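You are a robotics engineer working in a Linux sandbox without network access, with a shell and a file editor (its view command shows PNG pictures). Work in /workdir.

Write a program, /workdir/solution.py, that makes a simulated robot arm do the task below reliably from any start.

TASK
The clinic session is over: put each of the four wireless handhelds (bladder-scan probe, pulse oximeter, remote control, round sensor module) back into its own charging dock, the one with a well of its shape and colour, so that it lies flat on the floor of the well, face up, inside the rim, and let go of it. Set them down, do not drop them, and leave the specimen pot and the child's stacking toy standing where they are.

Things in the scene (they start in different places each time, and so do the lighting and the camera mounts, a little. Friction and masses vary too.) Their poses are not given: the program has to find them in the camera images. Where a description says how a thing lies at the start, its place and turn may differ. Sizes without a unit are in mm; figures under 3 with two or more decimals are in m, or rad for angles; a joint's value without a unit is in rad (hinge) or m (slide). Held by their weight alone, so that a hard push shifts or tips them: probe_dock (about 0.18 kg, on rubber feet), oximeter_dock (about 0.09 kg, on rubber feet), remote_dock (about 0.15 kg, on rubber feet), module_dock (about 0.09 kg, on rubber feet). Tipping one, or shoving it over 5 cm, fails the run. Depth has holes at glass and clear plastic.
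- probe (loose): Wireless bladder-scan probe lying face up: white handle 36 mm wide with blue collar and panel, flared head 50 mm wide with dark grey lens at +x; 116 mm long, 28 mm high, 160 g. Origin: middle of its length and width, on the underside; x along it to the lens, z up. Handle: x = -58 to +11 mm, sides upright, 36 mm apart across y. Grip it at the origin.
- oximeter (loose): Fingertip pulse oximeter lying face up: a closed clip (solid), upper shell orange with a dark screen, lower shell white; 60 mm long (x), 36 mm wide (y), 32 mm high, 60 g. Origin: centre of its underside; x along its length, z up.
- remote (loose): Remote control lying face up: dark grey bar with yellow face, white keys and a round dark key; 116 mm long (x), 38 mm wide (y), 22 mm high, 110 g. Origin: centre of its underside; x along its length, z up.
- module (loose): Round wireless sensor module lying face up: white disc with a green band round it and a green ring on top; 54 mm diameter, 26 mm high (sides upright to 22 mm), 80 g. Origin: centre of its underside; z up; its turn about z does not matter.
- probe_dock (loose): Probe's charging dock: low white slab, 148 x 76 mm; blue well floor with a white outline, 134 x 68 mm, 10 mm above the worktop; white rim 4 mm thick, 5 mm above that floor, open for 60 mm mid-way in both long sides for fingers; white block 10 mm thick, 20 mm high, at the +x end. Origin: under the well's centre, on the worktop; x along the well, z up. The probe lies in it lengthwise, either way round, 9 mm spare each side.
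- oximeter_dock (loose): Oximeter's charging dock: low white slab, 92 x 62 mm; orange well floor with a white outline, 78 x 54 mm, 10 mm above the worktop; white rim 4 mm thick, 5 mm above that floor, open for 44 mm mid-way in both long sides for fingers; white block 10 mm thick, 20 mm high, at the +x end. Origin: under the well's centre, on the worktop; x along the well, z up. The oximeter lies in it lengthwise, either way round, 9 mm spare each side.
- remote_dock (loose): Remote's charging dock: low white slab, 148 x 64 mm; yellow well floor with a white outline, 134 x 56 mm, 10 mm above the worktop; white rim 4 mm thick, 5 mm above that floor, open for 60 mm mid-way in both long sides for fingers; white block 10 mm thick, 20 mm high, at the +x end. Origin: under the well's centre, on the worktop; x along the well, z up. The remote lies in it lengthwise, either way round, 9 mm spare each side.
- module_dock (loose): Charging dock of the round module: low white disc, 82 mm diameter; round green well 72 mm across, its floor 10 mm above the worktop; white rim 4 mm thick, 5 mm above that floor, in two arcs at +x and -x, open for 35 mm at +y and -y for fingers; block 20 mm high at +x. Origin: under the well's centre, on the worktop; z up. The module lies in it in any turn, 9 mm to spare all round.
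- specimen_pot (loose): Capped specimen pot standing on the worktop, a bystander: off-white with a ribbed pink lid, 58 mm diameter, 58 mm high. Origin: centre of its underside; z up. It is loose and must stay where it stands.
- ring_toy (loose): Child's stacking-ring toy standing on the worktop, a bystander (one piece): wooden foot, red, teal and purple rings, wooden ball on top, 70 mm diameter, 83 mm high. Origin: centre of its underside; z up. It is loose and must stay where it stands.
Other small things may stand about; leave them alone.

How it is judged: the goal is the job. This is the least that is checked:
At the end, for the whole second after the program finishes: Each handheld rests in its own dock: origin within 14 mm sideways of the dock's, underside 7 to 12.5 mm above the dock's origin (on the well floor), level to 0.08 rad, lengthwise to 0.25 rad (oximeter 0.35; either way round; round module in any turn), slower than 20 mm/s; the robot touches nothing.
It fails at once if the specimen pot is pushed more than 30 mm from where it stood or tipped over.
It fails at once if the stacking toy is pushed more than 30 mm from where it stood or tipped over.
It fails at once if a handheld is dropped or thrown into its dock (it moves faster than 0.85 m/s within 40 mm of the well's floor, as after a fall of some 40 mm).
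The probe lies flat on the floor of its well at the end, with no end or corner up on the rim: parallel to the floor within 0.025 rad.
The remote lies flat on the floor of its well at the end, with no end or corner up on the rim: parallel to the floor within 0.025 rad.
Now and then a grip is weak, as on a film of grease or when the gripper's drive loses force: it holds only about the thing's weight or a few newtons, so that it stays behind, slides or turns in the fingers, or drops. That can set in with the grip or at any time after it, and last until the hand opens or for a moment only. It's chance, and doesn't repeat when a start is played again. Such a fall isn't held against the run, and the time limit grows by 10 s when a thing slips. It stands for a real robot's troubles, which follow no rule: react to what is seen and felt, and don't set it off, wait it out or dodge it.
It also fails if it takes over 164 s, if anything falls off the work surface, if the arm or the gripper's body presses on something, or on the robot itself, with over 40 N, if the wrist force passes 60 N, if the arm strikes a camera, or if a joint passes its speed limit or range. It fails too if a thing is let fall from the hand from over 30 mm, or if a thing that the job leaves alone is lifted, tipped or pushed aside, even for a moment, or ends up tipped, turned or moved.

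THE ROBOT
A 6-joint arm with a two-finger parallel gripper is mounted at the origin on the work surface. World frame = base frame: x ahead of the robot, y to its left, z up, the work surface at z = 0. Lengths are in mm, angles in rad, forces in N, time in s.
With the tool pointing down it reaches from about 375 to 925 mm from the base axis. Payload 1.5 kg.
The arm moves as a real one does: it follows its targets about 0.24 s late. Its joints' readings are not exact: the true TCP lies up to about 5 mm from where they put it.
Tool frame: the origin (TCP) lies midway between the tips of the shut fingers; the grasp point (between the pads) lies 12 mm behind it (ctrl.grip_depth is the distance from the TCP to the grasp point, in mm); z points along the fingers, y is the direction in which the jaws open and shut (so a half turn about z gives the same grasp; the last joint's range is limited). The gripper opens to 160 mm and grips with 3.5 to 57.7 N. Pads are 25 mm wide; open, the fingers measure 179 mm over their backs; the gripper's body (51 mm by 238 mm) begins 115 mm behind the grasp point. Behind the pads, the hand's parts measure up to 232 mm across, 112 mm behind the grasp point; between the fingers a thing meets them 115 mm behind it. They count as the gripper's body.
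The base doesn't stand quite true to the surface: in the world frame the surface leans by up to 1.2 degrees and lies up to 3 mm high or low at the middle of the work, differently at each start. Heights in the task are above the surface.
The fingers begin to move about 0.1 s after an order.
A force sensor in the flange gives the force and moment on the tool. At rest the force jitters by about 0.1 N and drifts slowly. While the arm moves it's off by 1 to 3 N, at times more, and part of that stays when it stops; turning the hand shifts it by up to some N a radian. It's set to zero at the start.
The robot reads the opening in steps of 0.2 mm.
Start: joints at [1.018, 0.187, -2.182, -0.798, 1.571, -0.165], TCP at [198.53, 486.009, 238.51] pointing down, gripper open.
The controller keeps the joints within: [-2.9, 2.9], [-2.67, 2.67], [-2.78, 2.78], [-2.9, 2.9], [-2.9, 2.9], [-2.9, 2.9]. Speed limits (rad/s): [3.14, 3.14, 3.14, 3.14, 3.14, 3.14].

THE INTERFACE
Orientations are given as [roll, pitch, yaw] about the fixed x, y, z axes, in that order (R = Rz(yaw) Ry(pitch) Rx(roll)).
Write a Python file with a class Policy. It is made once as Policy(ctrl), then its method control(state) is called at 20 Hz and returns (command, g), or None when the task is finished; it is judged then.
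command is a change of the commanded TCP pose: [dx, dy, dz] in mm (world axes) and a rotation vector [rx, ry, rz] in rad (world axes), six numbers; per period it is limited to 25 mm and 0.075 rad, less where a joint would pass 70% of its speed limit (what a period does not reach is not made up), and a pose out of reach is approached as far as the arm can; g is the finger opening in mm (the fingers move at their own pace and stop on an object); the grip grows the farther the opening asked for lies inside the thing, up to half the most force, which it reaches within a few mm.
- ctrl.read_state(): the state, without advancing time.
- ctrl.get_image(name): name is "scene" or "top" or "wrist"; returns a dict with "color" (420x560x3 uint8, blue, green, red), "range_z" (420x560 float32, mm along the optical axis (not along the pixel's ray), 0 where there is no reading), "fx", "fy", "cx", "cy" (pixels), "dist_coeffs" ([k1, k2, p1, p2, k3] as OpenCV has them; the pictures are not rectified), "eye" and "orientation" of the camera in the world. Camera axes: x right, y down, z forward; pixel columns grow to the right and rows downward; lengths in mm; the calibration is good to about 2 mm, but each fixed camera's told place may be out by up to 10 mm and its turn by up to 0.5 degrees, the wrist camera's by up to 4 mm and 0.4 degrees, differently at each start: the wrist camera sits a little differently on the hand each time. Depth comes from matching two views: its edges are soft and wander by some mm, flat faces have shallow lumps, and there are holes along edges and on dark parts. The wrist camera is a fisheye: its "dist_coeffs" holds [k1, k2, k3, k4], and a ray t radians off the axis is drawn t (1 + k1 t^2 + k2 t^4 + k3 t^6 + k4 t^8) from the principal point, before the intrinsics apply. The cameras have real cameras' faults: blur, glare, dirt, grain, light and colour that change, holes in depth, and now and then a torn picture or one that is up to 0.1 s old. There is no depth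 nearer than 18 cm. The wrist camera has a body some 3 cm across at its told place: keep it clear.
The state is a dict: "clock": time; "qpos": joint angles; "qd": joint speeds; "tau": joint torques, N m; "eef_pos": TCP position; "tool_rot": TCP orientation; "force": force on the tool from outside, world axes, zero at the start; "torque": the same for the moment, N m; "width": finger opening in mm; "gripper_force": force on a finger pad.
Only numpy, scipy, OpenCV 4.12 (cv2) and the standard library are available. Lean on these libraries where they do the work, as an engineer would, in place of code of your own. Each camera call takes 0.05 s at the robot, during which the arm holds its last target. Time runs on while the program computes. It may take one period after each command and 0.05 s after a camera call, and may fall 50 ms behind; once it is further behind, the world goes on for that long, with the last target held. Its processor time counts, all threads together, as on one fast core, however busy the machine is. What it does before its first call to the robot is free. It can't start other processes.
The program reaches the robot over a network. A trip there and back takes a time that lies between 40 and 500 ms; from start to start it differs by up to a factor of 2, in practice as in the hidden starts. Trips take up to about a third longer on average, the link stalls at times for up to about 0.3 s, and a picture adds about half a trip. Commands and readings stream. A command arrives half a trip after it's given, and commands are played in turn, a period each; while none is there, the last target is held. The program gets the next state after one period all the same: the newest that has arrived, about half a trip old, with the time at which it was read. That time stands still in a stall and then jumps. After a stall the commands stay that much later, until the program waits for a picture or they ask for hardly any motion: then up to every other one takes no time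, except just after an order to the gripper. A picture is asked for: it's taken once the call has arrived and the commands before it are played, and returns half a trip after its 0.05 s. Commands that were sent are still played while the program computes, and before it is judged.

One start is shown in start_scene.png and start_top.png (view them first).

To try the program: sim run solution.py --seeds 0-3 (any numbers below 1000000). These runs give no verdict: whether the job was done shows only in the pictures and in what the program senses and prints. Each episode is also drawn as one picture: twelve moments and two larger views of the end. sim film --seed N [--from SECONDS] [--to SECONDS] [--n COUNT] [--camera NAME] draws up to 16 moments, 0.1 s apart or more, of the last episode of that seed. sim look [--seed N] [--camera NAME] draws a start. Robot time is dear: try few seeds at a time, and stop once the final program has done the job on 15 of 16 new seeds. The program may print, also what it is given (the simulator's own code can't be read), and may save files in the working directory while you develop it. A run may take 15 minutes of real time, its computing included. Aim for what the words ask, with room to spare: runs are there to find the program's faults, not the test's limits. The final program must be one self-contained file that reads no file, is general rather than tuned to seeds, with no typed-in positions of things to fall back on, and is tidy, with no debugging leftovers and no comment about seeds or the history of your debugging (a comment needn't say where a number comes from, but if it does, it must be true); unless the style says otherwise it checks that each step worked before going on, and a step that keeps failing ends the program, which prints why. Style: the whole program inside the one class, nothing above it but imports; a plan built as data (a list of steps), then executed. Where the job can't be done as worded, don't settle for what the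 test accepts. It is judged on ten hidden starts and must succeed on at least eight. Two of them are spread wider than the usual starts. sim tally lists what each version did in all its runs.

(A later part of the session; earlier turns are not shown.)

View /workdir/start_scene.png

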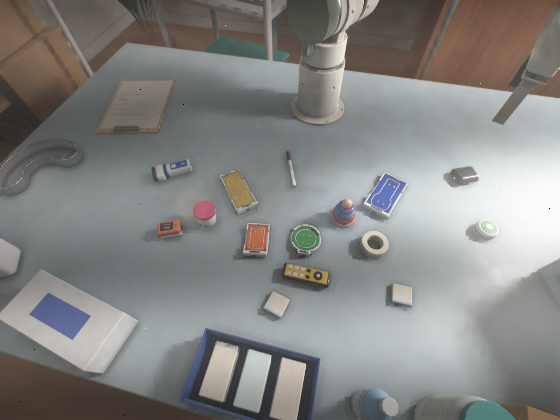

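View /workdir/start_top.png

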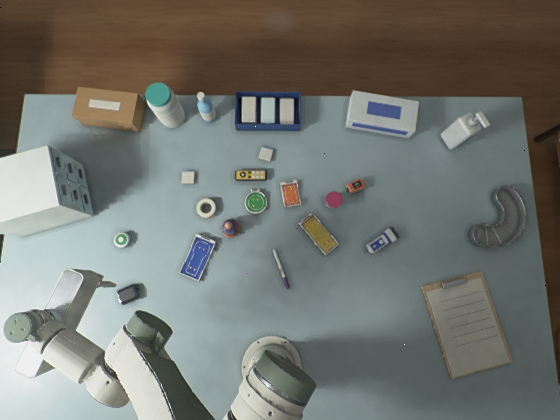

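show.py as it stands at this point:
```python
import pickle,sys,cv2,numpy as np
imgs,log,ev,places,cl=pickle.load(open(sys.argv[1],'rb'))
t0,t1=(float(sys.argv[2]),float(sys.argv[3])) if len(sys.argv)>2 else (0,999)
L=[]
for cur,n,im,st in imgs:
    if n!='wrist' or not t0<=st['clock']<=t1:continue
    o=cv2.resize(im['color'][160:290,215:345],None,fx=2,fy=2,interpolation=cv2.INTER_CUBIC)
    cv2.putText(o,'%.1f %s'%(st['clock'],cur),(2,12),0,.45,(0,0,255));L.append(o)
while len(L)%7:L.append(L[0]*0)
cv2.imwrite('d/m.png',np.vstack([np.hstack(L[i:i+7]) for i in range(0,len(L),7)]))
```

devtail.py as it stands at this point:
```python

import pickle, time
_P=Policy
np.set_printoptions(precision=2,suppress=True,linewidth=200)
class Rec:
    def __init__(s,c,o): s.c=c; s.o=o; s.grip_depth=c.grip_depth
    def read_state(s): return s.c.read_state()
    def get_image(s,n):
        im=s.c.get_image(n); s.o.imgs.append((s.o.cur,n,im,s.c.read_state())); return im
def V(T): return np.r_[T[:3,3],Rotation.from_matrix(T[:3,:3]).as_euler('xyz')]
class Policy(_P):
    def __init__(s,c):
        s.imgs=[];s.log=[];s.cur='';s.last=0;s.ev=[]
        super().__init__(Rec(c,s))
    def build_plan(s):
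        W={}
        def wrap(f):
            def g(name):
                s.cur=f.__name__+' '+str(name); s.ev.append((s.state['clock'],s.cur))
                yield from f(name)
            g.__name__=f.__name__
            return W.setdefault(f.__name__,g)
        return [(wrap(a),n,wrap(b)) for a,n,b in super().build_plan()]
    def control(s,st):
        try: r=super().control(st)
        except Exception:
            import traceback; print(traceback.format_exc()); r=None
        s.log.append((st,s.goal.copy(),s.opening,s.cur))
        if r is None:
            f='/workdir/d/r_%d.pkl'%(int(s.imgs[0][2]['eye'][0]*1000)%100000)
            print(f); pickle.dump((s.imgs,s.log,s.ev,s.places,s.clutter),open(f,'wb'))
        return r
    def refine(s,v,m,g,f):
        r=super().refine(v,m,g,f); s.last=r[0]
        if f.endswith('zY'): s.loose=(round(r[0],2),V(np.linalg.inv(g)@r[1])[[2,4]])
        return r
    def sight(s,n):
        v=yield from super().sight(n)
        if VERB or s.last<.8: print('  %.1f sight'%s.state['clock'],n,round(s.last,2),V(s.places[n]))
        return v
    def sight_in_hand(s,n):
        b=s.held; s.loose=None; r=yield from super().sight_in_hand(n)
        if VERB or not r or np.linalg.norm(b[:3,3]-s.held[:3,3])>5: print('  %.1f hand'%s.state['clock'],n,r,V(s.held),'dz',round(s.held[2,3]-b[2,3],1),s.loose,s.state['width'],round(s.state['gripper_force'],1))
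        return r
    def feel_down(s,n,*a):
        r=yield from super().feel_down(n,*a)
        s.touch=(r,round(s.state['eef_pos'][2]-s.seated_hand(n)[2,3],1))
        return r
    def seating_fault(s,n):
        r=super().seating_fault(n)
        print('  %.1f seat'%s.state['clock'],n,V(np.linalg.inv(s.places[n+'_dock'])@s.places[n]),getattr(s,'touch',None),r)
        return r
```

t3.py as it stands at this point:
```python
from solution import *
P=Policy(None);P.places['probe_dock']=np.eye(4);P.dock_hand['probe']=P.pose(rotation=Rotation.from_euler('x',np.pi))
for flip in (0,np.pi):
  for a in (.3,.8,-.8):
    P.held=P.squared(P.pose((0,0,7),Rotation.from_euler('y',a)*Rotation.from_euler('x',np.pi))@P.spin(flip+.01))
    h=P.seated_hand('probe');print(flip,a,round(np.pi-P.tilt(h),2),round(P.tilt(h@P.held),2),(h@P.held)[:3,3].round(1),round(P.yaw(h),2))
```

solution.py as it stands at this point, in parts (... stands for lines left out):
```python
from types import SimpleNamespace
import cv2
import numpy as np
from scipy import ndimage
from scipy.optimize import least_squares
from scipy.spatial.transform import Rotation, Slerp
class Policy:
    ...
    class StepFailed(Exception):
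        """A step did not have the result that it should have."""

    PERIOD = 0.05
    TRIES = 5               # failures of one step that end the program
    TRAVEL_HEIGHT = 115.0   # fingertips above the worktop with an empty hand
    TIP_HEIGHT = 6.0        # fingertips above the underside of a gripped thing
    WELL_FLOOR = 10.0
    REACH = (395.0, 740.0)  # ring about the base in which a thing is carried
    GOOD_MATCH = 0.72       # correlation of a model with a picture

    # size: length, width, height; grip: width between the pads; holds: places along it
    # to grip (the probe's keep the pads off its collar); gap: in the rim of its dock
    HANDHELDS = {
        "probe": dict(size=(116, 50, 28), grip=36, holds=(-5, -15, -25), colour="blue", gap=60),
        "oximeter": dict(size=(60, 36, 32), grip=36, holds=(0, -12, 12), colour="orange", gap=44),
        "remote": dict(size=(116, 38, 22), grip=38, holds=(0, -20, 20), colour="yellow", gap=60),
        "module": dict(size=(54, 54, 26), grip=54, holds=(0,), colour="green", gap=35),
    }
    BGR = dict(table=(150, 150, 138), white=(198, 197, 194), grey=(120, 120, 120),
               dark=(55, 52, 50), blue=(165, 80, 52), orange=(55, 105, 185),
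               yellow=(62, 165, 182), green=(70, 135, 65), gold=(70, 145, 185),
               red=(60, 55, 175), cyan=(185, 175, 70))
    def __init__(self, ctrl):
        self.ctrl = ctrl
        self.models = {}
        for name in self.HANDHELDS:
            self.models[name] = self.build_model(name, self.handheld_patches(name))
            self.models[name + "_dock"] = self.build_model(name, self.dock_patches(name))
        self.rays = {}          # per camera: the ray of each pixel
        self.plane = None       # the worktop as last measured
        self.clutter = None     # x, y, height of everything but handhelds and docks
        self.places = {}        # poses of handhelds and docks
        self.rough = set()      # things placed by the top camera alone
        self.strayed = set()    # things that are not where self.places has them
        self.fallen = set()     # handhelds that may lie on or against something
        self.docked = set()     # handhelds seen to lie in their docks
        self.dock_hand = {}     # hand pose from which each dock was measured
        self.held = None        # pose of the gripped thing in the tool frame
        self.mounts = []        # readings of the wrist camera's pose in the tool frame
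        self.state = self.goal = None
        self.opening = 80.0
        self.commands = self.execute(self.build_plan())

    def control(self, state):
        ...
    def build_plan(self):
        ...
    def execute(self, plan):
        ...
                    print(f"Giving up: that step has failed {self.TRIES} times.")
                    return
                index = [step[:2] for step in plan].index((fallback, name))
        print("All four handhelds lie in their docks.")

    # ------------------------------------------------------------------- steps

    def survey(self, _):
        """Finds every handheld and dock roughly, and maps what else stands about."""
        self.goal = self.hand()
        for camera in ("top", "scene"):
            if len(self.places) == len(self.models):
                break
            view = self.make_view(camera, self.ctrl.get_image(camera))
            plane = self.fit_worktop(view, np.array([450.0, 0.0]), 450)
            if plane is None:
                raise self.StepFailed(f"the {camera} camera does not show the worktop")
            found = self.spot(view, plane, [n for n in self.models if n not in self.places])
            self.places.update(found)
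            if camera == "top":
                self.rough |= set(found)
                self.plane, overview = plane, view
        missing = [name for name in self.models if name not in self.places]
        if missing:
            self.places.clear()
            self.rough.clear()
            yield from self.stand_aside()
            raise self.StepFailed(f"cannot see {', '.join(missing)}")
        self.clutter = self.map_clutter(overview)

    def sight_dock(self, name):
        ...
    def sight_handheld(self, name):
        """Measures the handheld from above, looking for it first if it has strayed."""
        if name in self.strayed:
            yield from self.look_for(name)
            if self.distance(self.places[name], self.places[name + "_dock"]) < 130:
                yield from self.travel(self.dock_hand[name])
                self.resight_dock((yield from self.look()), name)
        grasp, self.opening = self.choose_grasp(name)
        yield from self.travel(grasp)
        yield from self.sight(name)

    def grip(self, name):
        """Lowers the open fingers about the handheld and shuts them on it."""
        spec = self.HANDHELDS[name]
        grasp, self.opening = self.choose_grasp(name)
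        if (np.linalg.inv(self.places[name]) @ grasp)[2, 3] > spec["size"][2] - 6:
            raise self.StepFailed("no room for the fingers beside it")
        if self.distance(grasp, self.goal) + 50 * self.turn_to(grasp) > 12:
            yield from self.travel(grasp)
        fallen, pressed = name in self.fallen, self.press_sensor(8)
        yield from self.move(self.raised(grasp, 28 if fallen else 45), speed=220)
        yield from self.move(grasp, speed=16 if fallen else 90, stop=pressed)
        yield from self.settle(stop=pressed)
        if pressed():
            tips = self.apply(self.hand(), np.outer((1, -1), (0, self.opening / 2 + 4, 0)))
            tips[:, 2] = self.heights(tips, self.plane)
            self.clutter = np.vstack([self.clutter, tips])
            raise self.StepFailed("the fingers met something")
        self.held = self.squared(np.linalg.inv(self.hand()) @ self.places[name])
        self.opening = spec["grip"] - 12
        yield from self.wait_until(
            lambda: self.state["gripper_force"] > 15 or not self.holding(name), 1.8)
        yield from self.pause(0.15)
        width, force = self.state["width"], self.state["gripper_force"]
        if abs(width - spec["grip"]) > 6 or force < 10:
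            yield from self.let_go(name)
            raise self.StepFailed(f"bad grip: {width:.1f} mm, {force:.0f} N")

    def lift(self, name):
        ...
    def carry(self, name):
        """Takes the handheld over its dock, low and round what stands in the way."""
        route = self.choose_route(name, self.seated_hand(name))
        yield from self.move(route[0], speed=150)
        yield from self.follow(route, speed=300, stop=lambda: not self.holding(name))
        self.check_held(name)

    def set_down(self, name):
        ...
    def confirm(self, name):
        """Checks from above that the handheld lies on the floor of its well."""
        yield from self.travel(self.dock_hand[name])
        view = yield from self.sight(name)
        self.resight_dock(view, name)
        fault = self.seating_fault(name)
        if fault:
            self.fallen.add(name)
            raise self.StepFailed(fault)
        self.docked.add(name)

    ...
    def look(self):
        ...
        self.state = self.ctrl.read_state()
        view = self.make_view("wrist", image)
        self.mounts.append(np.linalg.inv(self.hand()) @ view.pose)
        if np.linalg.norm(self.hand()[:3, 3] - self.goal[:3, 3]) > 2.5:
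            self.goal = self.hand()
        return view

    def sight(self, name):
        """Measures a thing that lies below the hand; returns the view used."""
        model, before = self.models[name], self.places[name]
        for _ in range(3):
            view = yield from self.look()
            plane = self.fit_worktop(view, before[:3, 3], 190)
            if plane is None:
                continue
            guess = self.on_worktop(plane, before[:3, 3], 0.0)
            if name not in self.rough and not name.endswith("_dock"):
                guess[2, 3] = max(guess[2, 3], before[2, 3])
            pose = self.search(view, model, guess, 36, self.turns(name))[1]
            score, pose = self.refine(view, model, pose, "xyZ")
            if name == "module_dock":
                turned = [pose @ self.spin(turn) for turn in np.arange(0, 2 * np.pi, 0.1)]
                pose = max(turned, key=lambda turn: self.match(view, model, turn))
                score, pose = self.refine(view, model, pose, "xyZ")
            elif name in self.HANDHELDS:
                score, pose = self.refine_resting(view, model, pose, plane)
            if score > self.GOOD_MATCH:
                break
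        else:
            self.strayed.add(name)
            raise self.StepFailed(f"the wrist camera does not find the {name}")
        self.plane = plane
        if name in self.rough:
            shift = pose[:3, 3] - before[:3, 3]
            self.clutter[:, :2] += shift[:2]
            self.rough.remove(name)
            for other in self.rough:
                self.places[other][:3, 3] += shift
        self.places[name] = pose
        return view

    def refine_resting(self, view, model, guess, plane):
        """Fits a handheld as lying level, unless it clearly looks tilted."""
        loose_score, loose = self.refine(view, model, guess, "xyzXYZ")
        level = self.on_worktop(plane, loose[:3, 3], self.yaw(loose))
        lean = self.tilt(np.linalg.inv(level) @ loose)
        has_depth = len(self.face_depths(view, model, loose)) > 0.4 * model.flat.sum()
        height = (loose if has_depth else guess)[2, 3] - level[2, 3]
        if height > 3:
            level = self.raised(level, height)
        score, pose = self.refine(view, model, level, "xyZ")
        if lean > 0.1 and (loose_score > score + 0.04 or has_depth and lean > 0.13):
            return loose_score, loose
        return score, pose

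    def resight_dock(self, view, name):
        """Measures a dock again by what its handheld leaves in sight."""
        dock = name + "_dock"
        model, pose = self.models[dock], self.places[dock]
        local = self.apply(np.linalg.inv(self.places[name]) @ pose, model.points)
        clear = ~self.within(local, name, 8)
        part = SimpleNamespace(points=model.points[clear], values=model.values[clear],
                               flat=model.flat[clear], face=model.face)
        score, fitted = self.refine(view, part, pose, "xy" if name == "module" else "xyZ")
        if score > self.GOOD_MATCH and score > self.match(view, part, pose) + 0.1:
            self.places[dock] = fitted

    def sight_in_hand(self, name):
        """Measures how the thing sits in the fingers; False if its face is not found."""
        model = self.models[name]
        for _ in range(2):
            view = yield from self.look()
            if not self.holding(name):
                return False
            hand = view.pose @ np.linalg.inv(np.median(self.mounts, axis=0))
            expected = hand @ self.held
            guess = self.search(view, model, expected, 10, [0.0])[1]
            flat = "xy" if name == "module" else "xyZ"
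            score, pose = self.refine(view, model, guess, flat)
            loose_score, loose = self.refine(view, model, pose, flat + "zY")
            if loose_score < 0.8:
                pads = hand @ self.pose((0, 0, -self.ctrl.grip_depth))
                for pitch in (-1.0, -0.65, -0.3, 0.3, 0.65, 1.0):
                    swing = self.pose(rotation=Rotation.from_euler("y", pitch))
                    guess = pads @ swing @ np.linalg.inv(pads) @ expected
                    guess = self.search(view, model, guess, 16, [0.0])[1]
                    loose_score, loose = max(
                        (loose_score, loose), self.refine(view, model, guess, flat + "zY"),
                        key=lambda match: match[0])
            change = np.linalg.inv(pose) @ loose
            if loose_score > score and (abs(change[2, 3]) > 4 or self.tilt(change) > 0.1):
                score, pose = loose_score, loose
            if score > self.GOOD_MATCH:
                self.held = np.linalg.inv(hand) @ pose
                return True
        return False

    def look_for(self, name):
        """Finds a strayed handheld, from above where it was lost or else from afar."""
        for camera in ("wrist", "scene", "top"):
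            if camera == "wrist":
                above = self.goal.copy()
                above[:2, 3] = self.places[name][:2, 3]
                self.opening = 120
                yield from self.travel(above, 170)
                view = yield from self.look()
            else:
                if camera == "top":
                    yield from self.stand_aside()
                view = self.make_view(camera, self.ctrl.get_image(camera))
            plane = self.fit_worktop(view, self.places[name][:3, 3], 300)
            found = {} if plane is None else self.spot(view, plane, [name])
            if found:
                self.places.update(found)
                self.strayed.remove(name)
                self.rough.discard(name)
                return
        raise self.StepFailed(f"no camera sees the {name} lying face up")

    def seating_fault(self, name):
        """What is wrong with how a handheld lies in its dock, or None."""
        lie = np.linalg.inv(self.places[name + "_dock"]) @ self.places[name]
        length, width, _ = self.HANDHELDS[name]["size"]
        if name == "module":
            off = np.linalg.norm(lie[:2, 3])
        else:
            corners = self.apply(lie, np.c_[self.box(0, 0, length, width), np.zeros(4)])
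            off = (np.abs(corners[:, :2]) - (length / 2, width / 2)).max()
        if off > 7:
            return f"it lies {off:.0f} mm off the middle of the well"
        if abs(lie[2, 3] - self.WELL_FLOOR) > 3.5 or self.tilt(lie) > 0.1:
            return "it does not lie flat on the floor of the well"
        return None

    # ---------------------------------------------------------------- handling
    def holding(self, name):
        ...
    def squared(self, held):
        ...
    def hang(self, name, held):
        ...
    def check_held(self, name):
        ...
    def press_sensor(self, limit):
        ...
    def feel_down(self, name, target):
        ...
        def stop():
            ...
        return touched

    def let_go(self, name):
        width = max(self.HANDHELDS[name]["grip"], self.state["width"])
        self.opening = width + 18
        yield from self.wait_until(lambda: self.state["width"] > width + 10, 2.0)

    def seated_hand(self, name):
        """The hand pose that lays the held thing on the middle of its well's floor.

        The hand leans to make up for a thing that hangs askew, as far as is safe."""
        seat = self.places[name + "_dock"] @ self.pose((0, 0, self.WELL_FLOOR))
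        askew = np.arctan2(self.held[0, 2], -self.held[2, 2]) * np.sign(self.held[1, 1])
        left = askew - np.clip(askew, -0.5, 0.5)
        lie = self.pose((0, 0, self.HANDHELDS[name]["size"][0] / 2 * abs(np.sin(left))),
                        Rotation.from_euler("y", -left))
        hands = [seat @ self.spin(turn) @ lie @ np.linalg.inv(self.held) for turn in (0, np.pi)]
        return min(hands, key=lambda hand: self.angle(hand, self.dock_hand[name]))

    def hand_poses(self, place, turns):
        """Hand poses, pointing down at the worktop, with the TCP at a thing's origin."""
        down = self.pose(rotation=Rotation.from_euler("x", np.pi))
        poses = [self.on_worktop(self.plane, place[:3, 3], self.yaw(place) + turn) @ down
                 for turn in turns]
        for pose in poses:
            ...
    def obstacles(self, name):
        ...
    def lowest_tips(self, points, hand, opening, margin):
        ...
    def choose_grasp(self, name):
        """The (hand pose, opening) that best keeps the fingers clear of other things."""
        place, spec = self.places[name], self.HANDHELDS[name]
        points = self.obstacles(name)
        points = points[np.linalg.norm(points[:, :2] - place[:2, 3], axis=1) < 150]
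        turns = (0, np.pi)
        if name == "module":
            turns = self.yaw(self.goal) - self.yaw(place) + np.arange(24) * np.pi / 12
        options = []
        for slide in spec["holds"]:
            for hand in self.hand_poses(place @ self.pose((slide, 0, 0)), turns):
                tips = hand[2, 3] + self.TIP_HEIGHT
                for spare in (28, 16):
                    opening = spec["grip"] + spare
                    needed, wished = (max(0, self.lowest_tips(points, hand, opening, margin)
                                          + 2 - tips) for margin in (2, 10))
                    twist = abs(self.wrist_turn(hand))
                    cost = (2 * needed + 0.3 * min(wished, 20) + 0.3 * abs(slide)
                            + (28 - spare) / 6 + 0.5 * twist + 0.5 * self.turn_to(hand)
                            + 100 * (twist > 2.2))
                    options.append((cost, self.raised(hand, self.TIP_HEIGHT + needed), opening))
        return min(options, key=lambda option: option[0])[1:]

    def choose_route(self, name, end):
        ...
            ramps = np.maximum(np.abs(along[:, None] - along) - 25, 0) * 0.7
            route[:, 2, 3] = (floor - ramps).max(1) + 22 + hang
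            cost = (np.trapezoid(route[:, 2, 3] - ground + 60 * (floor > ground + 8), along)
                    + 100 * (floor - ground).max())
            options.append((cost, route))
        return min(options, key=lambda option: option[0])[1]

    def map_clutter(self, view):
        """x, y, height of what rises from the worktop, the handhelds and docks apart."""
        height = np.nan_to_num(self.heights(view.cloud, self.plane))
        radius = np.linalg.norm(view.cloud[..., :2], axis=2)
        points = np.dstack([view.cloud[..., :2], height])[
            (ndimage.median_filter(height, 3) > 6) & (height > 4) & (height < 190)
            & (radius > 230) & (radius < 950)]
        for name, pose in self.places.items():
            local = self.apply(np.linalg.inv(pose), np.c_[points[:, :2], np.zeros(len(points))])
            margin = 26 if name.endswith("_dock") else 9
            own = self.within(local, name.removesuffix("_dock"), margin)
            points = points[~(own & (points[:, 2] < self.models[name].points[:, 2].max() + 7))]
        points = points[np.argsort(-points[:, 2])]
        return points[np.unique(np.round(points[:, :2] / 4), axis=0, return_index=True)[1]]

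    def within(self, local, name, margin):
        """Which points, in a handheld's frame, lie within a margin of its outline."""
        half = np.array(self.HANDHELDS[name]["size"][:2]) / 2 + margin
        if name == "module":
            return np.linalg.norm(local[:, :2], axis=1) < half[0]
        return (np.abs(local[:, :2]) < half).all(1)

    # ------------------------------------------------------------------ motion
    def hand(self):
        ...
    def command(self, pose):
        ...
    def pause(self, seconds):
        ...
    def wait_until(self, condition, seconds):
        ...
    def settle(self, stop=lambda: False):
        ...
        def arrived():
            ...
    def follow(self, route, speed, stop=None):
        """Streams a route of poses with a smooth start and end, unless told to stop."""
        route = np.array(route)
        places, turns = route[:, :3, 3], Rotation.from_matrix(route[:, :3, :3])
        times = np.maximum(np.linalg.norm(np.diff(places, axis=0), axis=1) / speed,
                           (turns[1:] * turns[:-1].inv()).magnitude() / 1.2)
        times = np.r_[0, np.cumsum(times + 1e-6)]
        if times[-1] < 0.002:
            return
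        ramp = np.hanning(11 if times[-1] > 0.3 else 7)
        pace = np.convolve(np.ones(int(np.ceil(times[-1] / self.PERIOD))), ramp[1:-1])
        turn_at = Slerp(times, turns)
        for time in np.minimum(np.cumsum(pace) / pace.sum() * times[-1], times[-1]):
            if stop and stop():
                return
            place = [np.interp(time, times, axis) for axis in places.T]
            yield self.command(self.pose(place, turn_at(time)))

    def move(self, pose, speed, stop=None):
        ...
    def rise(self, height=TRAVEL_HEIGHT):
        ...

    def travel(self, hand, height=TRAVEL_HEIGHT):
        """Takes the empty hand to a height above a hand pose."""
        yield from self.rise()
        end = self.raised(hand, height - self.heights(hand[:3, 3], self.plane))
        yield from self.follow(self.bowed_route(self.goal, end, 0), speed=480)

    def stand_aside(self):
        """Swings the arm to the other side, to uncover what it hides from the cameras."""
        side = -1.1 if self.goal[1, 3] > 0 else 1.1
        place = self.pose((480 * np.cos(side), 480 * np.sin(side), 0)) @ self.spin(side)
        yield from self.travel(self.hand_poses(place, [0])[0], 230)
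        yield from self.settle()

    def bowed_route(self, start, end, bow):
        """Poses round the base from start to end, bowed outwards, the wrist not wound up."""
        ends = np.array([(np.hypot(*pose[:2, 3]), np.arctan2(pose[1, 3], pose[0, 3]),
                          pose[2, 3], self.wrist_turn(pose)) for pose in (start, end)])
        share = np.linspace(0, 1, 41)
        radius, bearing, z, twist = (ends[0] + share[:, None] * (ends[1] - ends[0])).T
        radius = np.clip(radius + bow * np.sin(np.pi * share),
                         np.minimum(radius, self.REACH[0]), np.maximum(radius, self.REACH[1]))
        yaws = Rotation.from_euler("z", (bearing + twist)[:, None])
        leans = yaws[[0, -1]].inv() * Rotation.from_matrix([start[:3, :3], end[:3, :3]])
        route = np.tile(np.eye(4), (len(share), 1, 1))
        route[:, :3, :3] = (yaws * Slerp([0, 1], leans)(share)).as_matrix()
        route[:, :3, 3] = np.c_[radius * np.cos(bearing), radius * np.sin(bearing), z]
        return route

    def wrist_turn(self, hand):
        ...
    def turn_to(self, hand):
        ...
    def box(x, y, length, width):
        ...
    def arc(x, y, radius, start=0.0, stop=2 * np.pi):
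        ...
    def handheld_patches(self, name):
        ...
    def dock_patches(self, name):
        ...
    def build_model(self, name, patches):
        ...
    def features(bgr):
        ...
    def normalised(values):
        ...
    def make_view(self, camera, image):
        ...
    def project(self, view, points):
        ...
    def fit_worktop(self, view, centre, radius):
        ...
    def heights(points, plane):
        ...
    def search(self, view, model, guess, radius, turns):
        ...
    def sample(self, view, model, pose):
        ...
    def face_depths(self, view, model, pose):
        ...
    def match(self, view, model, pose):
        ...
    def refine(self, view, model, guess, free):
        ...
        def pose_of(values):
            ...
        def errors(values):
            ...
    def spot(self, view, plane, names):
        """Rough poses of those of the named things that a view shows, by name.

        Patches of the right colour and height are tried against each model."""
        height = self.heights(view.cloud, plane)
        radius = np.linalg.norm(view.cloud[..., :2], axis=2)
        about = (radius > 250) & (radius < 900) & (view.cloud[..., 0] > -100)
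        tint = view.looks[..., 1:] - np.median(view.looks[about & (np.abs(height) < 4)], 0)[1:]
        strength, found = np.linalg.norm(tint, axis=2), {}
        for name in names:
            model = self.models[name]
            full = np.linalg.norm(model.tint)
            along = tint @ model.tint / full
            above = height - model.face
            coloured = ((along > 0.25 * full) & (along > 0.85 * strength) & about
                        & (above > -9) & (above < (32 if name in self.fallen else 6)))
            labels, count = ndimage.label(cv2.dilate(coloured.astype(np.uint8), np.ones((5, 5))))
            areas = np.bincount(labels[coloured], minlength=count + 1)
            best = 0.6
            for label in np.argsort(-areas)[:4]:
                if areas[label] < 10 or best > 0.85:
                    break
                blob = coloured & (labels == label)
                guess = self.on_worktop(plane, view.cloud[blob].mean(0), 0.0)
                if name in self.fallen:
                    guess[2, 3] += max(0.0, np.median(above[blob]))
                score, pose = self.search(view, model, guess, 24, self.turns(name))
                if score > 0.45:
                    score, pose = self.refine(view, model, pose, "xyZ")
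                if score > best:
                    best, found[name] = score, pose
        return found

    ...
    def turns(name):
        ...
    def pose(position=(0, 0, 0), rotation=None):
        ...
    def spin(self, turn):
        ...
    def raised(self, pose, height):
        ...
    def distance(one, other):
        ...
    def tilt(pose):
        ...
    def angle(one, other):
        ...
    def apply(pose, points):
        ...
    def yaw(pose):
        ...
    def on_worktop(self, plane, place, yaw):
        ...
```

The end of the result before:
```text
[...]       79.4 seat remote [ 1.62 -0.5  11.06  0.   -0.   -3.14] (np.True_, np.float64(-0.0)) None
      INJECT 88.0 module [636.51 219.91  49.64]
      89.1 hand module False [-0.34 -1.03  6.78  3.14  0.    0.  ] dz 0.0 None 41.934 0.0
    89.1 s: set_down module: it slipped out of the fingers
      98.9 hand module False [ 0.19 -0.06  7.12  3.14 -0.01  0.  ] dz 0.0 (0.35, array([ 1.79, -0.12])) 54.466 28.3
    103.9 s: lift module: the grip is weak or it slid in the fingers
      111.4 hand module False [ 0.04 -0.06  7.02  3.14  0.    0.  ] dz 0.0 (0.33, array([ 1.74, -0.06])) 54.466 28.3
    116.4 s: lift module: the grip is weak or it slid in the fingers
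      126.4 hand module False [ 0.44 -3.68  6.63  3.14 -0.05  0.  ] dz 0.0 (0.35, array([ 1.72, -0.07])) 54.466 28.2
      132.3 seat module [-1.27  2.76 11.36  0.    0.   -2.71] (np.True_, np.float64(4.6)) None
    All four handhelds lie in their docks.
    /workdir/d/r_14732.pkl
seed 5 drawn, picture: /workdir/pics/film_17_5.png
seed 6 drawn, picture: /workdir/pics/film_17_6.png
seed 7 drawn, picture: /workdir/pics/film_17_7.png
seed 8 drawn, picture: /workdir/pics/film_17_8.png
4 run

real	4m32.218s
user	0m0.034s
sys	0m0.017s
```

```bash
cd /workdir; sim film --seed 5 --from 87.6 --to 91 --n 9 --camera wrist; sim film --seed 8 --from 88 --to 100 --n 12 --camera wrist; python3 show.py d/r_27451.pkl; ls -la d
```

View /workdir/d/m.png

```text
picture: /workdir/pics/part_0_5.png
picture: /workdir/pics/part_1_8.png
total 563272
drwxr-xr-x 2 agent agent     4096 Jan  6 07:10 .
drwxr-xr-x 4 agent agent     4096 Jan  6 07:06 ..
-rw-r--r-- 1 agent agent 38255911 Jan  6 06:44 c_82400.pkl
-rw-r--r-- 1 agent agent 34915562 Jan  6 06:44 c_93010.pkl
-rw-r--r-- 1 agent agent 28247127 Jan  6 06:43 c_94846.pkl
-rw-r--r-- 1 agent agent  4941024 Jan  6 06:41 first.pkl
-rw-r--r-- 1 agent agent  3470202 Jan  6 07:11 m.png
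-rw-r--r-- 1 agent agent 67108864 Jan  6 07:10 r_14732.pkl
-rw-r--r-- 1 agent agent 59042764 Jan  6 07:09 r_27451.pkl
-rw-r--r-- 1 agent agent 67108864 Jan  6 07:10 r_56006.pkl
-rw-r--r-- 1 agent agent 37264575 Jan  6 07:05 r_74144.pkl
-rw-r--r-- 1 agent agent 37224951 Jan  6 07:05 r_82400.pkl
-rw-r--r-- 1 agent agent 67108864 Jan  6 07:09 r_84454.pkl
-rw-r--r-- 1 agent agent 35586856 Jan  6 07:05 r_88803.pkl
-rw-r--r-- 1 agent agent 40730201 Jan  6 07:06 r_93010.pkl
-rw-r--r-- 1 agent agent 55752078 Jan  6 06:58 r_94846.pkl
```

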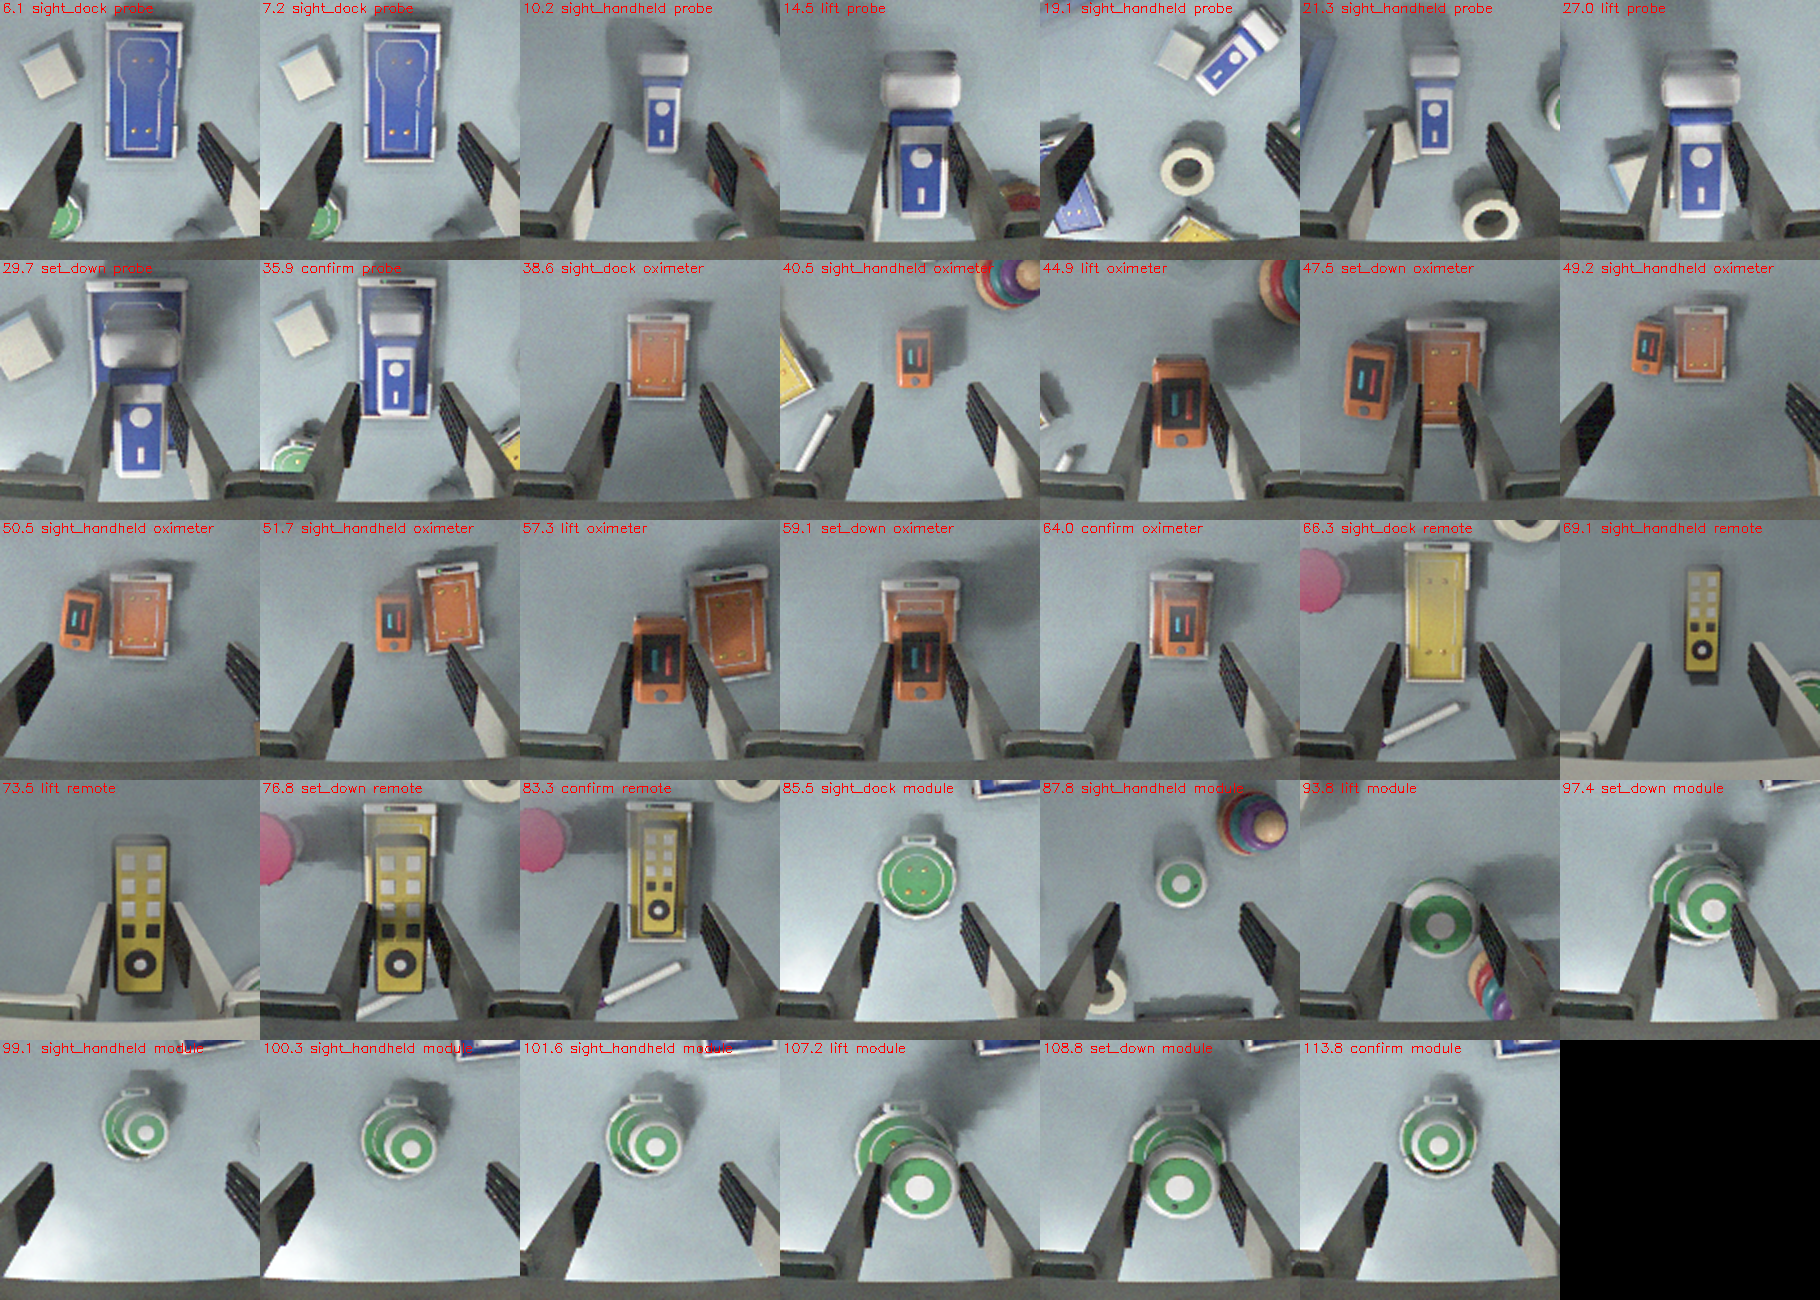

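View /workdir/pics/part_0_5.png

View /workdir/pics/part_1_8.png

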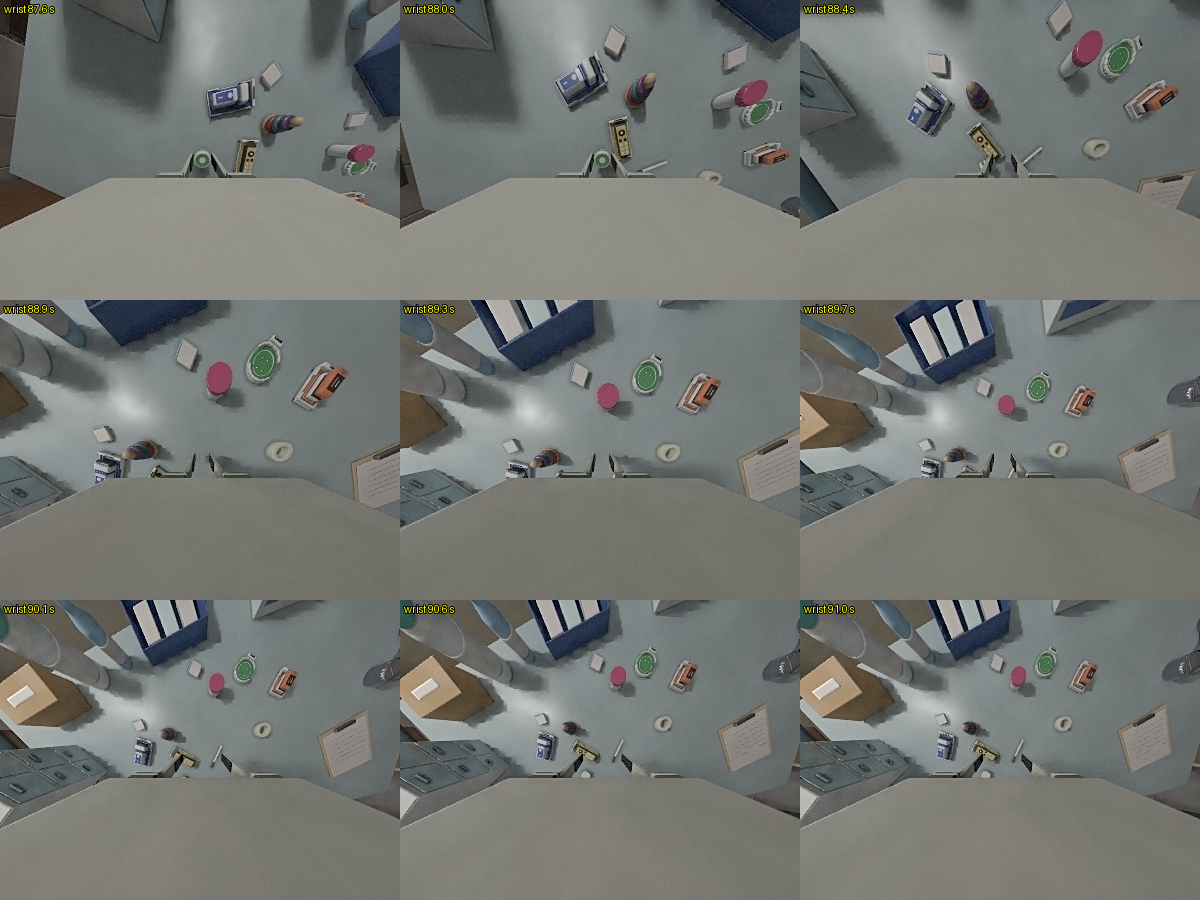

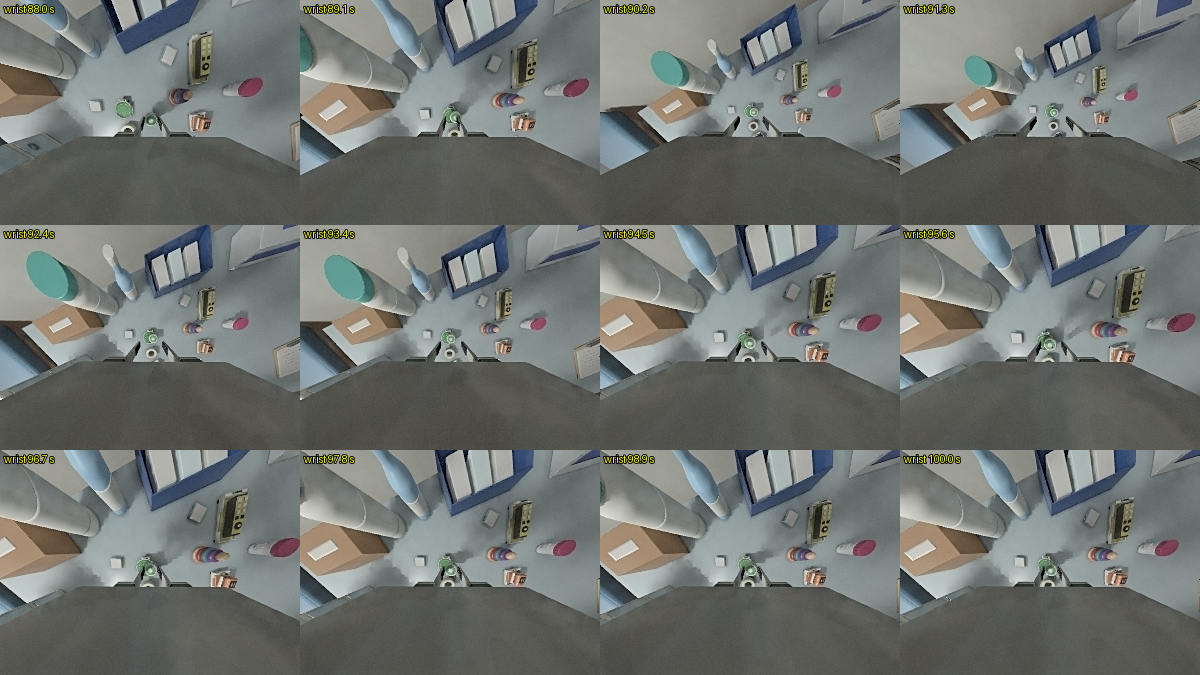

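```bash
cd /workdir; rm d/r_14732.pkl d/r_56006.pkl d/r_84454.pkl; python3 - <<'E'
exec(open('ed.py').read())
rep('''    REACH = (395.0, 740.0)  # ring about the base in which a thing is carried
    GOOD_MATCH = 0.72       # correlation of a model with a picture
''','''    REACH = (415.0, 730.0)  # ring about the base in which a thing is carried
    GOOD_MATCH = 0.8        # correlation of a model with a picture that ends a search
    FAIR_MATCH = 0.62       # the least correlation that is believed
''')
fn('survey','''
    def survey(self, _):
        """Finds every handheld and dock roughly, and maps what else stands about."""
        self.goal = self.goal if self.goal is not None else self.hand()
        view = self.make_view("top", self.ctrl.get_image("top"))
        self.plane = self.fit_worktop(view, np.array([450.0, 0.0]), 450)
        if self.plane is None:
            raise self.StepFailed("the top camera does not show the worktop")
        self.clutter = self.map_clutter(view)
        self.places = self.spot(view, self.plane, self.models)
        self.rough = set(self.places)
        yield from self.seek(set(self.models) - self.rough)
        for name in self.places:
            self.unmap(name)
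''')
fn('look_for','''
    def look_for(self, name):
        """Finds a strayed thing: from above where it was last known, or else from afar."""
        above = self.goal.copy()
        above[:2, 3] = self.places[name][:2, 3]
        self.opening = 120
        yield from self.travel(above, 170)
        view = yield from self.look()
        found = self.spot(view, self.plane, [name])
        self.places.update(found)
        yield from self.seek({name} - set(found))
        self.strayed.remove(name)
        self.rough.discard(name)

    def seek(self, missing):
        """Tries one camera and viewpoint after another until nothing is missing."""
        for camera, bearing in (("scene", None), ("top", None), ("wrist", 0.6), ("wrist", 0.0),
                                ("wrist", -0.6), ("top", -1.2), ("scene", None)):
            if not missing:
                return
            if bearing is not None:
                post = self.spin(bearing) @ self.pose((430, 0, 0))
                yield from self.travel(self.hand_poses(post, [0])[0], 200)
                view = yield from self.look()
            if camera != "wrist":
                view = self.make_view(camera, self.ctrl.get_image(camera))
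            plane = self.fit_worktop(view, np.array([450.0, 0.0]), 450)
            found = {} if plane is None else self.spot(view, plane, missing)
            self.places.update(found)
            missing = missing - set(found)
        if missing:
            raise self.StepFailed(f"no camera sees the {', '.join(missing)} lying face up")
''')
a=s.index('    def stand_aside');b=s.index('    def bowed_route');s=s[:a]+s[b:]
fn('sight','''
    def sight(self, name):
        """Measures a thing below the hand, from further viewpoints if glare or dirt on the
        lens spoils the match. Returns the view used."""
        post, before, tries = self.goal, self.places[name], []
        for aside in ((0, 0, 0), (-20, 50, 0), (-20, -50, 0)):
            if tries:
                yield from self.move(post @ self.pose(aside), speed=250)
            view = yield from self.look()
            plane = self.fit_worktop(view, before[:3, 3], 190)
            plane = self.plane if plane is None else plane
            tries.append(self.locate(view, plane, name) + (view, plane))
            if tries[-1][0] > self.GOOD_MATCH:
                break
        score, pose, view, plane = max(tries, key=lambda found: found[0])
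        if score < self.FAIR_MATCH:
            self.strayed.add(name)
            raise self.StepFailed(f"the wrist camera does not find the {name}")
        self.places[name], self.plane = pose, plane
        if name in self.rough:
            shift = pose[:3, 3] - before[:3, 3]
            self.clutter[:, :2] += shift[:2]
            self.rough.remove(name)
            for other in self.rough:
                self.places[other][:3, 3] += shift
        if name not in self.fallen:
            self.unmap(name)
        return view

    def locate(self, view, plane, name):
        """(correlation, pose) of a thing near where it is believed to be."""
        model, before = self.models[name], self.places[name]
        guess = self.on_worktop(plane, before[:3, 3], 0.0)
        if name in self.HANDHELDS and name in self.handled:
            guess[2, 3] = max(guess[2, 3], before[2, 3])
        pose = self.search(view, model, guess, 36, self.turns(name))[1]
        score, pose = self.refine(view, model, pose, "xyZ")
        if name == "module_dock":
            turned = [pose @ self.spin(turn) for turn in np.arange(0, 2 * np.pi, 0.1)]
            pose = max(turned, key=lambda turn: self.match(view, model, turn))
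            return self.refine(view, model, pose, "xyZ")
        if name in self.HANDHELDS and name in self.handled:
            return self.refine_resting(view, model, pose, plane)
        return score, pose
'''.replace("name in self.HANDHELDS and name in self.handled","name in self.handled"))
rep("        self.fallen = set() ","        self.handled = set()    # handhelds that may no longer lie flat on the worktop\n        self.fallen = set() ")
rep('''        self.opening = spec["grip"] - 12
''','''        self.opening = spec["grip"] - 12
        self.handled.add(name)
''')
rep("        if name not in self.fallen:\n            self.unmap","        if name not in self.handled:\n            self.unmap")
rep("(32 if name in self.fallen else 6)","(32 if name in self.handled else 6)")
rep('''                if name in self.fallen:
                    guess[2, 3] +=''','''                if name in self.handled:
                    guess[2, 3] +=''')
rep("            best = 0.6\n","            best = self.FAIR_MATCH\n")
fn('map_clutter','''
    def map_clutter(self, view):
        """x, y, height of whatever rises from the worktop: the highest point of each cell."""
        height = np.nan_to_num(self.heights(view.cloud, self.plane))
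        radius = np.linalg.norm(view.cloud[..., :2], axis=2)
        points = np.dstack([view.cloud[..., :2], height])[
            (ndimage.median_filter(height, 3) > 6) & (height > 4) & (height < 190)
            & (radius > 230) & (radius < 950)]
        points = points[np.argsort(-points[:, 2])]
        return points[np.unique(np.round(points[:, :2] / 4), axis=0, return_index=True)[1]]

    def unmap(self, name):
        """Takes a handheld or dock out of the clutter map: its model stands in for it."""
        local = self.apply(np.linalg.inv(self.places[name]), self.clutter * (1, 1, 0))
        own = self.within(local, name.removesuffix("_dock"), 9 if name in self.HANDHELDS else 24)
        low = self.clutter[:, 2] < self.models[name].points[:, 2].max() + 7
        self.clutter = self.clutter[~(own & low)]
''')
fn('resight_dock','''
    def resight_dock(self, view, name):
        """Checks by what its handheld leaves in sight whether a dock has been shifted."""
        dock = name + "_dock"
        model, pose = self.models[dock], self.places[dock]
        local = self.apply(np.linalg.inv(self.places[name]) @ pose, model.points)
        clear = ~self.within(local, name, 3)
        part = SimpleNamespace(**vars(model))
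        part.points, part.values = model.points[clear], model.values[clear]
        part.flat, part.inside = np.zeros(clear.sum(), bool), model.inside.copy()
        part.inside[model.inside > 0] = clear
        is_round = name == "module"
        guess = self.search(view, part, pose, 20, [0.0] if is_round else np.arange(-4, 5) * 0.08)[1]
        score, fitted = self.refine(view, part, guess, "xy" if is_round else "xyZ")
        if score > max(self.FAIR_MATCH, self.match(view, part, pose) + 0.12):
            self.places[dock] = fitted
''')
fn('sight_in_hand','''
    def sight_in_hand(self, name):
        """Measures how the thing sits in the fingers; False if its face is not found."""
        for _ in range(2):
            view = yield from self.look()
            if not self.holding(name):
                return False
            hand = view.pose @ np.linalg.inv(np.median(self.mounts, axis=0))
            score, pose = self.locate_in_hand(view, hand, name)
            if score > self.FAIR_MATCH:
                self.held = np.linalg.inv(hand) @ pose
                return True
        return False

    def locate_in_hand(self, view, hand, name):
        """(correlation, pose) of a held thing: as it was gripped, unless it has clearly
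        sunk or swung about the pads."""
        model, expected = self.models[name], hand @ self.held
        flat, loose = ("xy", "xyzXY") if name == "module" else ("xyZ", "xyzYZ")
        best = self.refine(view, model, self.search(view, model, expected, 10, [0.0])[1], flat)
        score, pose = self.refine(view, model, best[1], loose)
        change = np.linalg.inv(best[1]) @ pose
        if score > best[0] + 0.01 and (abs(change[2, 3]) > 4 or self.tilt(change) > 0.1):
            best = score, pose
        pads = hand @ self.pose((0, 0, -self.ctrl.grip_depth))
        for pitch in (0.3, -0.3, 0.65, -0.65, 1.0, -1.0):
            if best[0] > self.GOOD_MATCH:
                break
            swing = pads @ self.pose(rotation=Rotation.from_euler("y", pitch)) @ np.linalg.inv(pads)
            guess = self.search(view, model, swing @ expected, 20, [0.0])[1]
            score, pose = self.refine(view, model, guess, loose)
            between_pads = abs((np.linalg.inv(hand) @ pose)[1, 3]) < 12
            if between_pads and score > best[0] + 0.06:
                best = score, pose
        return best
''')
fn('seated_hand','''
    def seated_hand(self, name):
        """The hand pose that lays the held thing on the middle of its well's floor.

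        The hand leans to make up for a thing that hangs askew, as far as is safe."""
        seat = self.places[name + "_dock"] @ self.pose((0, 0, self.WELL_FLOOR))
        left = max(0.0, np.pi - self.tilt(self.held) - 0.5)
        axis = np.cross(-self.held[2, :3], (0, 0, 1))
        lie = self.pose((0, 0, self.HANDHELDS[name]["size"][0] / 2 * np.sin(left)),
                        Rotation.from_rotvec(axis * left / (np.linalg.norm(axis) + 1e-9)))
        hands = [seat @ self.spin(turn) @ lie @ np.linalg.inv(self.held) for turn in (0, np.pi)]
        return min(hands, key=lambda hand: self.angle(hand, self.dock_hand[name]))
''')
rep('''                    twist = abs(self.wrist_turn(hand))
''','''                    twist, roll = abs(self.wrist_turn(hand)), abs(hand[:3, 1] @ place[:3, 2])
''')
rep("+ 100 * (twist > 2.2))","+ 40 * roll + 100 * (twist > 2.2))")
rep('''        if self.distance(grasp, self.goal) + 50''','''        if not 376 < np.hypot(*grasp[:2, 3]) < 920:
            raise self.StepFailed("it lies out of reach")
        if self.distance(grasp, self.goal) + 50''')
rep("speed=300, stop","speed=190, stop")
rep("speed=480","speed=400")
rep(".magnitude() / 1.2)",".magnitude() / 1.0)")
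save()
t=open('devtail.py').read()
t=t.replace("s.o.imgs.append((s.o.cur,n,im,s.c.read_state()))","s.o.imgs.append((s.o.cur,n,dict(im,range_z=(im['range_z']*10).clip(0,65000).astype('u2')),s.c.read_state()))")
t=t.replace("pickle.dump((s.imgs,s.log,s.ev,s.places,s.clutter),open(f,'wb'))","pickle.dump((s.imgs[:50],s.log,s.ev,s.places,s.clutter),open(f,'wb'))")
t=t.replace("""        r=super().refine(v,m,g,f); s.last=r[0]
        if f.endswith('zY'): s.loose=(round(r[0],2),V(np.linalg.inv(g)@r[1])[[2,4]])
        return r""","""        r=super().refine(v,m,g,f); s.last=r[0]
        return r
    def locate_in_hand(s,*a):
        r=super().locate_in_hand(*a); s.loose=round(r[0],2); return r
    def seek(s,m):
        if m: print('  seek',m)
        yield from super().seek(m)
    def resight_dock(s,v,n):
        b=s.places[n+'_dock']; super().resight_dock(v,n)
        if b is not s.places[n+'_dock']: print('  dock moved',n,V(np.linalg.inv(b)@s.places[n+'_dock']),round(s.last,2))""")
t=t.replace("if VERB or not r or","if VERB or not r or s.loose<.8 or")
t=t.replace("s.touch=(r,round(s.state['eef_pos'][2]-s.seated_hand(n)[2,3],1))","s.touch=(bool(r),float(round(s.state['eef_pos'][2]-s.seated_hand(n)[2,3],1)))")
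open('devtail.py','w').write(t)
E
python3 t3.py
cat > t5.py <<'E'
import pickle,glob,numpy as np,cv2
from solution import *
np.set_printoptions(precision=2,suppress=True,linewidth=200)
rng=np.random.default_rng(0)
def fix(im): return dict(im,range_z=im['range_z'].astype('f4')/10) if im['range_z'].dtype=='u2' else im
for f in sorted(glob.glob('d/r_*.pkl')):
    imgs,log,ev,places,cl=pickle.load(open(f,'rb'));P=Policy(None)
    v=P.make_view('top',fix(imgs[0][2]));pl=P.fit_worktop(v,np.array([450,0]),450)
    F=P.spot(v,pl,P.models);print(f,np.array([P.match(v,P.models[k],T) for k,T in F.items()]))
    last={c.split()[1]:im for c,n,im,st in imgs if c.startswith('confirm')}
    for n,im in last.items():
        v=P.make_view('wrist',fix(im));o=[]
        for d in (0,6,12):
            P.places={k:T.copy() for k,T in places.items()};a=rng.uniform(0,6.3)
            P.places[n+'_dock']=places[n+'_dock']@P.pose((d*np.cos(a),d*np.sin(a),0))@P.spin(d*.008)
            P.resight_dock(v,n);o.append(P.distance(P.places[n+'_dock'],places[n+'_dock']))
        print('  ',n,np.array(o))
E
python3 t5.py
```

```text
0 0.3 0.3 0.0 [ 0.  0. 10.] 0.0
0 0.8 0.5 0.3 [ 0.  -0.  27.1] 0.0
0 -0.8 0.5 0.3 [-0.   0.  27.1] 0.0
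3.141592653589793 0.3 0.3 0.0 [ 0.  0. 10.] -0.0
3.141592653589793 0.8 0.5 0.3 [ 0.  -0.  27.1] -0.0
3.141592653589793 -0.8 0.5 0.3 [-0.   0.  27.1] -0.0
d/r_27451.pkl [0.89 0.81 0.78 0.82 0.74 0.84 0.92 0.77]
   probe [0.   0.23 0.04]
   oximeter [ 0.  6. 12.]
   remote [0.   0.91 0.13]
   module [ 0.  6. 12.]
d/r_74144.pkl [0.89 0.86 0.73 0.87 0.7  0.81 0.93 0.73]
   probe [0.   0.27 0.8 ]
   oximeter [0.   0.43 0.65]
   remote [0.   0.26 0.28]
   module [ 0.  6. 12.]
d/r_82400.pkl [0.9  0.85 0.72 0.88 0.72 0.85 0.89 0.73]
   probe [0.   0.48 0.43]
   oximeter [0.   0.38 0.32]
   remote [0.   0.02 0.18]
   module [ 0.   0.1 12. ]
d/r_88803.pkl [0.9  0.85 0.75 0.86 0.74 0.83 0.9  0.81]
   probe [0.   0.72 0.71]
   oximeter [0.   0.42 0.6 ]
   remote [0.   0.83 0.55]
   module [ 0.  6. 12.]
d/r_93010.pkl [0.93 0.86 0.73 0.84 0.72 0.82 0.9  0.7 ]
   probe [0.   0.41 0.93]
   oximeter [0.   0.13 0.43]
   remote [0.   0.73 2.4 ]
   module [ 0.  6. 12.]
d/r_94846.pkl [0.9  0.84 0.83 0.87 0.72 0.74 0.88 0.79]
   probe [0.   0.43 0.47]
   oximeter [0.   0.31 0.7 ]
   remote [0.   0.29 0.75]
   module [ 0.    0.43 12.  ]
```

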